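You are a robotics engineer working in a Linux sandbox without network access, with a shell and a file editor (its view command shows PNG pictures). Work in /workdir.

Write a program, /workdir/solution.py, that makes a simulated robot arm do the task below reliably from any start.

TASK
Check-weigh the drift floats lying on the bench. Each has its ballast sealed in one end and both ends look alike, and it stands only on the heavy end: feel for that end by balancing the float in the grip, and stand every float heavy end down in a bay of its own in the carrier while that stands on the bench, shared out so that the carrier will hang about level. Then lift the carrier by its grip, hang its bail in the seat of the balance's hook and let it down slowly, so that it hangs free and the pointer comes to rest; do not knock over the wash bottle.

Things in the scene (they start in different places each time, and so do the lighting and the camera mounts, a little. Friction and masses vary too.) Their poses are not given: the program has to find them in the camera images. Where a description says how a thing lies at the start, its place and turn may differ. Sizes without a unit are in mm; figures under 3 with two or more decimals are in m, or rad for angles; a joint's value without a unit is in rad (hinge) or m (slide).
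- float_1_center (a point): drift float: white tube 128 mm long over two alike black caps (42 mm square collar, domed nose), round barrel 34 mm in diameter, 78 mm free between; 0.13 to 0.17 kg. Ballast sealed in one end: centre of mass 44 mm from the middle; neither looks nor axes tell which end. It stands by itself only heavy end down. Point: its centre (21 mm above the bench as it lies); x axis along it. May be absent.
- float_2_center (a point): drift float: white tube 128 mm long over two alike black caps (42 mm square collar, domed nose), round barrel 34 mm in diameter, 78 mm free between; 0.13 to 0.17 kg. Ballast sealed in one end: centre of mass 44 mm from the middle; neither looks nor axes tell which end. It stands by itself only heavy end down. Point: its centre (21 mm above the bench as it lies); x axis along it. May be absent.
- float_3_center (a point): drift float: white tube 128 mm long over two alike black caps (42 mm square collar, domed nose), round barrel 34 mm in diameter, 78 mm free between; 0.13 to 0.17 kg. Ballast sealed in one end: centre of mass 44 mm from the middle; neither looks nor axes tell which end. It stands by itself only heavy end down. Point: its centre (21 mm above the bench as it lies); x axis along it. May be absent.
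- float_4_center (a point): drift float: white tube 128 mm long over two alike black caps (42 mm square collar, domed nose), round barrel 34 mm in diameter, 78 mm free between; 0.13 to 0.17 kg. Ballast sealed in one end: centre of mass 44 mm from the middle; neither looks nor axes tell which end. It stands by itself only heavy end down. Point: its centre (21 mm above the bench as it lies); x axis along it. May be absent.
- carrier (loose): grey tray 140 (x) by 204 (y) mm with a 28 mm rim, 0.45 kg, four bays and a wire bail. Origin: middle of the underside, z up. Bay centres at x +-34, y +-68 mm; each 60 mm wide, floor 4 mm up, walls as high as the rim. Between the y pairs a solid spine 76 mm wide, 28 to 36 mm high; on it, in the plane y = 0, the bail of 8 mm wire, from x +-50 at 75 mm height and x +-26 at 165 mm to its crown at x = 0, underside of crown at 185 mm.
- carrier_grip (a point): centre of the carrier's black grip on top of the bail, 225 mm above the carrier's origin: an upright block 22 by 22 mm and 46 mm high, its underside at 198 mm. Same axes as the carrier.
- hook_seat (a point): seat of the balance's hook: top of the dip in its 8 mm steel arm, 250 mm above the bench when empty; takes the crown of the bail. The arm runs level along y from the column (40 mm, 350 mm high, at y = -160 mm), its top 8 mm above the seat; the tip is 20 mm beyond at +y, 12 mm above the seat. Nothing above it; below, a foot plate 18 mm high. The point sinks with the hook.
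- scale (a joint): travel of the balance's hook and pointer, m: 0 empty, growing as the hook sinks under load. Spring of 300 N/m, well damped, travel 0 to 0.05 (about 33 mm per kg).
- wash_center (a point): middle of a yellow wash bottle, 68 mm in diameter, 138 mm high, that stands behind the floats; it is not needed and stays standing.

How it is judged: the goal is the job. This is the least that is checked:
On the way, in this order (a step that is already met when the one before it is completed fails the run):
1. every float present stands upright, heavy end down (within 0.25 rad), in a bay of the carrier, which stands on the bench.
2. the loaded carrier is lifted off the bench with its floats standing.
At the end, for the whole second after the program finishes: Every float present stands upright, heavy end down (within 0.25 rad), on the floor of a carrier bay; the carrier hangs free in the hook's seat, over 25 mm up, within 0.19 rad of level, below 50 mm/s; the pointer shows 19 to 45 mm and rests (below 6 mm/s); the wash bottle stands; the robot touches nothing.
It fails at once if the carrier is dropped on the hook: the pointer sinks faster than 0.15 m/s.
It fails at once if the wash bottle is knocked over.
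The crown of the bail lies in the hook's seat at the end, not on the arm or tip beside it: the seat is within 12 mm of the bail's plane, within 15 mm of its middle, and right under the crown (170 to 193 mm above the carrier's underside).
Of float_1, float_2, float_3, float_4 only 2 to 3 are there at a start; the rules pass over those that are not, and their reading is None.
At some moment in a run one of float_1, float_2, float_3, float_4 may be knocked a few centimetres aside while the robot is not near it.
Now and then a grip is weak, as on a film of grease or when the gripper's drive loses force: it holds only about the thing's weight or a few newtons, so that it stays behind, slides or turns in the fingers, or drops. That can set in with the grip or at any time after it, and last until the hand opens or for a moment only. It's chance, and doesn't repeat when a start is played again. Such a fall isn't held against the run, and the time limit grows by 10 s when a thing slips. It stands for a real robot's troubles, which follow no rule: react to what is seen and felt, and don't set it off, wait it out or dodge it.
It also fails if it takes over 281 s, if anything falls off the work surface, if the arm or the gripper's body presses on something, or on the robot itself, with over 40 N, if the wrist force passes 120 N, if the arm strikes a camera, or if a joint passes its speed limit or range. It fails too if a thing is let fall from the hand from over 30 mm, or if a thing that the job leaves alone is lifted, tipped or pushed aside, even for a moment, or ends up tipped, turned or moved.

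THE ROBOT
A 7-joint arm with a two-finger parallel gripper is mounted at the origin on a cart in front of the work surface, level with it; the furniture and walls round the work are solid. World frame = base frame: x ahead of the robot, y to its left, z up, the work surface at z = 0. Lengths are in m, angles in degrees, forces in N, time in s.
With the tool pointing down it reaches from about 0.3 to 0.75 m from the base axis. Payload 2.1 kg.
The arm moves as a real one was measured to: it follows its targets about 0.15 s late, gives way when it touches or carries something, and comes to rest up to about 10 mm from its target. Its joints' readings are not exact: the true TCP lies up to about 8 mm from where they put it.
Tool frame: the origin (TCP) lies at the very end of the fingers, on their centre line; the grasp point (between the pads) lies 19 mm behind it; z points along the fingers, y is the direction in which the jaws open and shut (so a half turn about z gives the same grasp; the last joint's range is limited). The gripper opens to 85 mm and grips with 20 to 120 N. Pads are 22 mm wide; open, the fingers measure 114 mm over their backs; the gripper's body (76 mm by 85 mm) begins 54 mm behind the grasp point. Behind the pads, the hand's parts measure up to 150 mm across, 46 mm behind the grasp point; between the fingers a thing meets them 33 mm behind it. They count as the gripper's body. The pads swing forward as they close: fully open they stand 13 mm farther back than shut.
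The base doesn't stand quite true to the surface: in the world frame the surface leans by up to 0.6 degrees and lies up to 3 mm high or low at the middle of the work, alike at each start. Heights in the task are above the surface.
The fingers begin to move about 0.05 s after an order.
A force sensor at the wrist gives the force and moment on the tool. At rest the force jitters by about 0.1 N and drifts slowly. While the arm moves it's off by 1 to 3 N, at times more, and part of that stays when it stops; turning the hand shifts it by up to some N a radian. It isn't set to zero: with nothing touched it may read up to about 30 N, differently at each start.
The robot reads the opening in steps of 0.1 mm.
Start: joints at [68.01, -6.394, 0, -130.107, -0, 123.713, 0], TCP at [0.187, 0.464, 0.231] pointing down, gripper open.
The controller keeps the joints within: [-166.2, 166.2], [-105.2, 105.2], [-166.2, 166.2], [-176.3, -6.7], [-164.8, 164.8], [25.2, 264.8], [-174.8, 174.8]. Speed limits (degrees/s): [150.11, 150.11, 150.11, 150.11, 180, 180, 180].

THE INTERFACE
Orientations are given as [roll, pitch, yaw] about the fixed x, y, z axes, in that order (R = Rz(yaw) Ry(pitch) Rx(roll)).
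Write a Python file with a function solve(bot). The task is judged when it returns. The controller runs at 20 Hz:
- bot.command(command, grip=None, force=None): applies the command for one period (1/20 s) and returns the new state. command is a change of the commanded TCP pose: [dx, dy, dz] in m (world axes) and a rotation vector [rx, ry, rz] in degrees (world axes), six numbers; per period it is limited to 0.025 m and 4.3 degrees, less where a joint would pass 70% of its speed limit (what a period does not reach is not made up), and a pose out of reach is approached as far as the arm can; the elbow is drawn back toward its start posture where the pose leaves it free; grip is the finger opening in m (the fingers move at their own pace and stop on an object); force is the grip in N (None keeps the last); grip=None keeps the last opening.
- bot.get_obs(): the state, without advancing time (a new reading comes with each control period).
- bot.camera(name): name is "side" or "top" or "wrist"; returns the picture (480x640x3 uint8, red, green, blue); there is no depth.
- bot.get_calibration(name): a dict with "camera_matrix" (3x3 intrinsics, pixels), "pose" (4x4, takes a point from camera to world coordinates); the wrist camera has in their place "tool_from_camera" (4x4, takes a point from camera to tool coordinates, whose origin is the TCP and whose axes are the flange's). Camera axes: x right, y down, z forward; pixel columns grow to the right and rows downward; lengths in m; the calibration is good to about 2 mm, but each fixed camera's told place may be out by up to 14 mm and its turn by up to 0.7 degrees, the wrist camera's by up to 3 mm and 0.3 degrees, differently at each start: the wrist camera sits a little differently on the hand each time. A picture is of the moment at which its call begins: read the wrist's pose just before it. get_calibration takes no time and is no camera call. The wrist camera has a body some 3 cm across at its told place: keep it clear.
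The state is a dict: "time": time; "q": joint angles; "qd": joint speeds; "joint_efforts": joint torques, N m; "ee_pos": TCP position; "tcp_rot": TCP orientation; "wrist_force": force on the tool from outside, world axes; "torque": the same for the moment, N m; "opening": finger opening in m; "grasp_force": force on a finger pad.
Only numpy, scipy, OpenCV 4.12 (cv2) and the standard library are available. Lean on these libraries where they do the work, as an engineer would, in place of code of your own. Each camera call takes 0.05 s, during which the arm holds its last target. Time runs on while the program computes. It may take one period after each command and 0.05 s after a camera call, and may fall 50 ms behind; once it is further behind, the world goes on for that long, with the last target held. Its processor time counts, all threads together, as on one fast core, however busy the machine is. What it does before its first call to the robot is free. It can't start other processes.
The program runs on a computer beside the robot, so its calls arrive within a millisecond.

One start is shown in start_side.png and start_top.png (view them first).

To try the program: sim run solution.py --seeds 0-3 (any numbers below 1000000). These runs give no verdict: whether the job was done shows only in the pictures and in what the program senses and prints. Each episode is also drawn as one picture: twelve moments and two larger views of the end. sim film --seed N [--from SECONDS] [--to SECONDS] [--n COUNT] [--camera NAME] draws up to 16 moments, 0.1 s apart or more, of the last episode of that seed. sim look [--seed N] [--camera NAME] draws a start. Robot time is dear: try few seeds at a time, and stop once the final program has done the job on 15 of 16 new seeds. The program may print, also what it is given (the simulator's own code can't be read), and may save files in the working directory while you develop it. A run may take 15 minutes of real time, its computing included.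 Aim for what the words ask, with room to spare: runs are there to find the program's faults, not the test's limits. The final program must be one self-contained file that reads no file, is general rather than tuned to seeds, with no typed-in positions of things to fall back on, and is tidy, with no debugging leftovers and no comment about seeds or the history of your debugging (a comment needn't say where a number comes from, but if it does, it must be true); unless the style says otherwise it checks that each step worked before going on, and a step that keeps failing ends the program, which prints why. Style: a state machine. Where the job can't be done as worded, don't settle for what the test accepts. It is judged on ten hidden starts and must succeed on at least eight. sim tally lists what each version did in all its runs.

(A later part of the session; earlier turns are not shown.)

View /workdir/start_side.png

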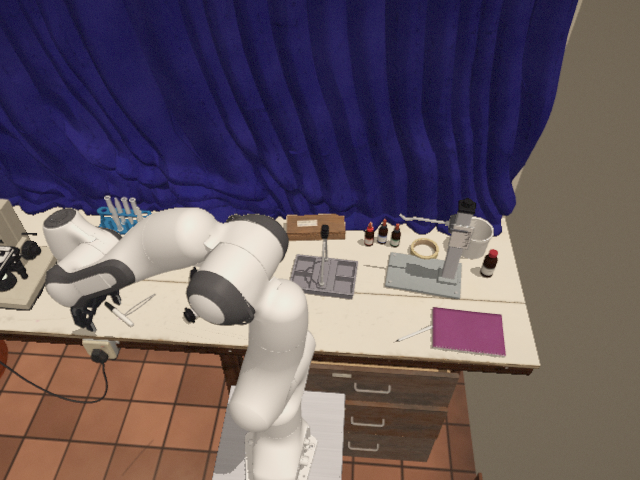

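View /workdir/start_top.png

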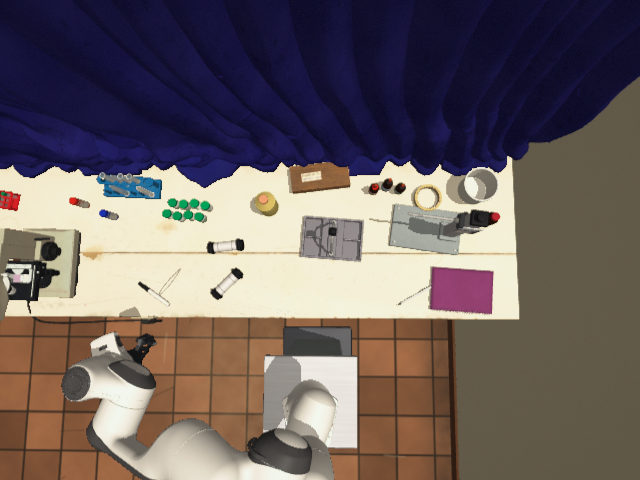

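```bash
cd /workdir; cat > dev/t4.py <<'E'
exec(open('dev/show.py').read())
L=load('r25630')
for x in L['log'][::10]:
    o=x[1]
    if 108<o['time']<142: print(round(o['time'],1),x[3],x[0].round(3),o['q'].round(),(hand_turn(*x[0][3:])*Rotation.from_euler('xyz',o['tcp_rot'],degrees=True).inv()).as_rotvec(degrees=True).round(1),x[2][3:].round(1))
out=[]
for i in (43,50,51,52,53,54):
    out.append(draw(VV(L['shots'][i]),[],sc=3)[60:1020,700:1340])
grid(out,3,'dev/m2.png')
E
python3 dev/t4.py; python3 dev/show.py r25630 p 160 196
```

View /workdir/dev/m2.png

View /workdir/dev/m.png

```text
108.2 FEEL [ 0.404  0.332  0.032 64.042  0.   ] [  38.   19.    2. -132.   -2.  152.  -23.] [-0.1  0.7 -0. ] [-0.4  0.5 -5.2]
108.7 FEEL [ 0.404  0.332  0.032 64.042  0.   ] [  38.   19.    2. -132.   -2.  151.  -23.] [0.2 0.2 0.2] [-0.4  0.5 -5.2]
109.3 LAY_OUT [ 0.404  0.332  0.04  64.042  0.   ] [  38.   19.    2. -132.   -2.  151.  -23.] [0.1 0.2 0.3] [-0.3  0.6 -5. ]
109.8 LAY_OUT [ 0.389  0.292  0.075 56.862  0.   ] [  37.   10.    1. -136.   -1.  145.  -24.] [ 0.4 -0.2 -5.9] [-0.   0.9 -4.4]
110.3 LAY_OUT [ 0.386  0.284  0.075 10.768  0.   ] [  37.    6.   -1. -142.    0.  147.    4.] [  0.2  -0.8 -21.4] [ 1.3 -0.7 -6.2]
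110.8 LAY_OUT [  0.384   0.279   0.075 -36.622   0.   ] [  39.    6.   -3. -142.    1.  148.   46.] [ -0.1   0.2 -26. ] [ 1.3 -1.1 -7.2]
111.3 LAY_OUT [  0.383   0.276   0.075 -62.      0.   ] [  41.    6.   -5. -143.    1.  149.   83.] [  0.   -0.  -14.3] [ 1.2 -1.  -7.2]
111.8 LAY_OUT [  0.383   0.276   0.051 -62.      0.   ] [  41.    6.   -5. -144.    1.  150.   87.] [ -0.1   0.  -10.4] [ 1.2 -1.  -7.2]
112.3 LAY_OUT [  0.383   0.276   0.028 -62.      0.   ] [  41.   13.   -4. -143.    2.  156.   87.] [ 0.1  0.2 -9.9] [ 1.2 -0.9 -7.2]
112.8 LAY_OUT [  0.383   0.276   0.02  -62.      0.   ] [  40.   13.   -4. -142.    2.  156.   87.] [-0.1  0.2 -9.8] [ 1.1 -0.5 -7.2]
113.3 LAY_OUT [  0.383   0.276   0.012 -62.      0.   ] [  39.   15.   -3. -142.    2.  157.   87.] [ 0.  -0.1 -9.7] [ 1.2 -0.7 -7.2]
113.8 LAY_OUT [  0.383   0.276   0.012 -62.      0.   ] [  39.   15.   -3. -142.    2.  157.   87.] [-0.1 -0.  -9.7] [ 1.2 -0.7 -7.2]
114.3 ERECT [  0.383   0.276   0.021 -62.      0.564] [  38.   15.   -2. -142.    2.  157.   87.] [ 0.3  0.2 -9.6] [ 1.  -0.8 -7.2]
114.8 ERECT [  0.384   0.271   0.036 -62.     15.729] [  28.   13.    5. -143.   22.  157.   66.] [ 3.8  6.2 -7.8] [ 0.9  0.3 -7.2]
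115.3 ERECT [  0.386   0.266   0.046 -62.     32.674] [  16.   11.   10. -142.   46.  145.   40.] [ 3.5  8.2 -6.6] [-0.8  2.4 -7.2]
115.8 ERECT [  0.386   0.266   0.047 -62.     35.   ] [  13.   14.   10. -139.   50.  138.   34.] [-1.1  5.5 -6.1] [-2.5  4.4 -7.2]
116.3 ERECT [  0.386   0.266   0.047 -62.     35.   ] [  12.   15.    9. -137.   48.  136.   36.] [-0.8  4.  -6.1] [-4.5  6.4 -7.2]
116.8 ERECT [  0.386   0.266   0.047 -62.     35.   ] [  12.   15.    9. -137.   46.  135.   38.] [ 0.1  2.4 -6.1] [-5.   7.2 -7.2]
117.3 ERECT [  0.386   0.266   0.047 -62.     35.   ] [  12.   15.    9. -137.   46.  135.   38.] [ 0.1  2.3 -6.1] [-4.8  7.2 -7.2]
117.8 ERECT [  0.386   0.266   0.047 -62.     35.   ] [  12.   15.    9. -137.   46.  135.   38.] [ 0.   2.3 -6.1] [-4.8  7.2 -7.2]
118.5 ERECT [  0.383   0.271   0.036 -59.933  35.   ] [  12.   16.    9. -136.   46.  135.   38.] [ 0.   1.9 -4.3] [-4.7  7.2 -7.2]
119.0 ERECT [  0.375   0.28    0.015 -55.881  35.   ] [  12.   21.   10. -134.   45.  135.   37.] [-0.3  0.5 -3.6] [-4.8  7.2 -7.2]
119.5 ERECT [  0.374   0.282   0.011 -55.146  35.   ] [  12.   23.   11. -132.   43.  135.   36.] [-0.4  0.3 -5.2] [-5.5  7.2 -7.2]
120.0 ERECT [  0.374   0.282   0.011 -55.146  35.   ] [  12.   23.   11. -132.   43.  135.   36.] [-0.2  0.4 -5.8] [-6.   7.2 -7.2]
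120.5 ERECT [  0.374   0.282   0.011 -55.146  35.   ] [  12.   23.   11. -132.   43.  135.   36.] [-0.1  0.5 -6.2] [-6.3  7.2 -7.2]
121.0 ERECT [  0.374   0.282   0.011 -55.146  35.   ] [  12.   23.   11. -132.   42.  135.   36.] [ 0.1  0.4 -6.4] [-6.4  7.2 -7.2]
121.5 ERECT [  0.374   0.282   0.011 -55.146  35.   ] [  12.   23.   11. -132.   42.  135.   36.] [ 0.   0.5 -6.3] [-6.3  7.2 -7.2]
122.0 ERECT [  0.374   0.282   0.011 -55.146  35.   ] [  12.   23.   11. -132.   42.  135.   36.] [-0.   0.6 -6.3] [-6.3  7.2 -7.2]
122.5 ERECT [  0.377   0.282   0.035 -55.146  31.962] [  12.   22.   12. -132.   41.  135.   37.] [-1.9 -0.8 -6.3] [-6.3  7.2 -7.2]
123.0 ERECT [  0.378   0.28    0.053 -55.146  15.441] [  17.   14.   12. -135.   27.  135.   54.] [-3.4 -7.9 -8.9] [-6.6  6.1 -7.2]
123.5 ERECT [  0.38    0.278   0.068 -55.146  -1.538] [  26.   11.    8. -136.    5.  139.   76.] [ -1.1 -10.4  -9.6] [-4.6  4.1 -7.2]
124.0 ERECT [  0.382   0.275   0.069 -55.146 -19.437] [  35.   10.    5. -136.  -19.  138.  100.] [ -1.3 -11.4  -9.2] [-2.6  2.1 -7.2]
124.5 ERECT [  0.384   0.272   0.07  -55.146 -37.378] [  45.   13.    3. -133.  -36.  128.  119.] [ -1.2 -13.7  -7.2] [-0.6  0.  -7.2]
125.0 ERECT [  0.386   0.269   0.07  -55.146 -53.825] [  54.   22.   -0. -126.  -45.  115.  132.] [ -0.2 -14.6  -3.7] [ 1.5 -2.  -7.2]
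125.5 ERECT [  0.386   0.269   0.07  -55.146 -55.   ] [  60.   25.   -4. -124.  -47.  110.  136.] [  3.1 -10.2  -2.3] [ 3.5 -4.1 -7.2]
126.0 ERECT [  0.386   0.269   0.07  -55.146 -55.   ] [  63.   25.   -5. -124.  -47.  110.  140.] [ 3.  -7.6 -1.5] [ 5.6 -6.1 -7.2]
126.5 ERECT [  0.386   0.269   0.07  -55.146 -55.   ] [  64.   24.   -7. -126.  -48.  112.  142.] [ 1.7 -5.4 -1.4] [ 7.2 -7.2 -7.2]
127.0 ERECT [  0.386   0.269   0.07  -55.146 -55.   ] [  66.   24.   -8. -126.  -48.  112.  143.] [ 1.4 -5.1 -1.6] [ 7.2 -7.2 -7.2]
127.5 ERECT [  0.386   0.269   0.07  -55.146 -55.   ] [  67.   24.  -10. -126.  -48.  113.  143.] [ 1.5 -4.9 -1.9] [ 7.2 -7.2 -7.2]
128.1 ERECT [  0.386   0.269   0.062 -55.146 -55.   ] [  67.   24.  -10. -127.  -48.  114.  143.] [ 1.2 -4.9 -2.1] [ 7.2 -7.2 -7.2]
128.6 ERECT [  0.386   0.269   0.051 -55.146 -55.   ] [  68.   25.  -11. -127.  -48.  115.  144.] [ 0.7 -5.1 -2.2] [ 7.2 -7.2 -7.2]
129.1 ERECT [  0.386   0.269   0.053 -55.146 -55.   ] [  69.   25.  -12. -127.  -48.  116.  144.] [ 0.8 -4.9 -2.4] [ 7.2 -7.2 -7.2]
129.6 ERECT [  0.385   0.271   0.054 -55.146 -55.   ] [  69.   26.  -13. -127.  -48.  116.  144.] [ 0.8 -4.8 -2.6] [ 7.2 -7.2 -7.2]
130.1 ERECT [  0.359   0.308   0.089 -55.146 -52.814] [  73.   25.  -12. -124.  -46.  114.  144.] [ 0.9 -2.5 -3.7] [ 6.9 -7.2 -7.2]
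130.6 ERECT [  0.358   0.309   0.118 -55.146 -36.735] [  72.   13.  -13. -130.  -43.  117.  138.] [ 6.2  3.4 -4.3] [ 7.2 -7.2 -7.2]
131.1 ERECT [  0.358   0.309   0.147 -55.146 -20.1  ] [  66.    1.  -14. -139.  -36.  131.  127.] [ 4.   5.4 -6.7] [ 7.2 -5.6 -7.2]
131.6 ERECT [  0.358   0.309   0.175 -55.146  -3.632] [  61.   -8.  -16. -143.  -17.  137.  104.] [ 2.1  6.1 -7.9] [ 5.6 -3.6 -7.2]
132.1 TAKE [  0.359   0.307   0.181 -55.146   0.   ] [  60.  -10.  -19. -143.   -4.  138.   90.] [-3.1  3.  -8.8] [ 3.6 -1.6 -7.2]
132.6 TAKE [  0.379   0.272   0.174 -55.146   0.   ] [  54.  -10.  -19. -143.   -3.  136.   84.] [-2.3  1.6 -8.6] [ 1.5  0.5 -7.2]
133.1 TAKE [  0.379   0.271   0.174 -55.146   0.   ] [  52.   -7.  -16. -140.   -2.  133.   83.] [-0.6 -0.3 -9.2] [-0.4  1.5 -7.2]
133.6 TAKE [  0.379   0.271   0.174 -55.146   0.   ] [  49.   -7.  -14. -140.   -2.  133.   83.] [-0.  -0.5 -9. ] [-0.8  0.6 -7.2]
134.1 TAKE [  0.379   0.271   0.174 -55.146   0.   ] [  47.   -7.  -12. -140.   -2.  133.   83.] [ 0.2 -0.3 -9. ] [-0.7 -0.  -7.2]
134.6 TAKE [  0.379   0.271   0.174 -55.146   0.   ] [  45.   -7.  -10. -140.   -2.  133.   83.] [ 0.5 -0.3 -9. ] [-0.1 -0.6 -7.2]
135.2 TAKE [  0.379   0.271   0.172 -55.045   0.   ] [  44.   -7.   -8. -140.   -2.  133.   83.] [ 0.6 -0.2 -8.9] [ 0.8 -1.  -7.2]
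135.7 TAKE [  0.381   0.269   0.145 -53.806   0.   ] [  43.   -7.   -8. -143.   -2.  136.   82.] [ 0.   0.4 -8.4] [ 1.6 -1.  -7.2]
136.2 TAKE [  0.381   0.268   0.115 -53.625   0.   ] [  42.   -2.   -7. -143.   -0.  142.   80.] [-0.1  0.  -8.9] [ 1.3 -0.5 -7.2]
136.7 TAKE [  0.381   0.268   0.097 -53.625   0.   ] [  41.    2.   -6. -143.    0.  145.   80.] [ 0.1 -0.1 -8.9] [ 1.2 -0.6 -7.2]
137.2 TAKE [  0.381   0.268   0.097 -53.625   0.   ] [  40.    2.   -5. -143.    0.  145.   80.] [ 0.1 -0.1 -8.9] [ 1.4 -0.8 -7.2]
137.7 TAKE [  0.381   0.268   0.097 -53.625   0.   ] [  40.    2.   -4. -143.    0.  146.   80.] [ 0.  -0.  -8.9] [ 1.5 -0.9 -7.2]
138.2 TAKE [  0.381   0.268   0.097 -53.625   0.   ] [  39.    2.   -4. -143.    0.  146.   80.] [-0.1  0.1 -8.9] [ 1.5 -0.9 -7.2]
138.7 TAKE [  0.381   0.268   0.097 -53.625   0.   ] [  39.    2.   -3. -144.    0.  146.   80.] [-0.1  0.1 -8.9] [ 1.3 -0.7 -7.2]
139.2 TAKE [  0.381   0.268   0.097 -53.625   0.   ] [  38.    2.   -3. -144.    0.  146.   80.] [-0.2  0.1 -8.9] [ 1.2 -0.7 -7.2]
139.7 STOW [  0.381   0.268   0.126 -53.652   0.   ] [  38.    1.   -3. -144.    0.  146.   80.] [-0.4  0.4 -8.9] [ 1.  -0.5 -7.2]
140.2 STOW [  0.398   0.197   0.154 -57.418   0.   ] [  34.   -8.   -4. -144.    0.  136.   77.] [-0.7 -0.4 -9.9] [-0.3  0.6 -7.2]
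140.7 STOW [  0.422   0.101   0.155 -62.558   0.   ] [  27.  -10.   -9. -147.   -3.  135.   72.] [ 0.5 -1.1 -9.8] [-0.3 -1.2 -7.2]
141.2 STOW [  0.445   0.004   0.156 -67.698   0.   ] [  19.  -11.  -14. -147.   -4.  136.   65.] [-0.2  0.3 -9.8] [ 0.1 -2.2 -7.2]
141.7 STOW [  0.461  -0.063   0.157 -71.249   0.   ] [  11.   -8.  -18. -143.   -4.  137.   58.] [ 0.3  1.1 -9. ] [-0.5 -0.6 -7.2]
```

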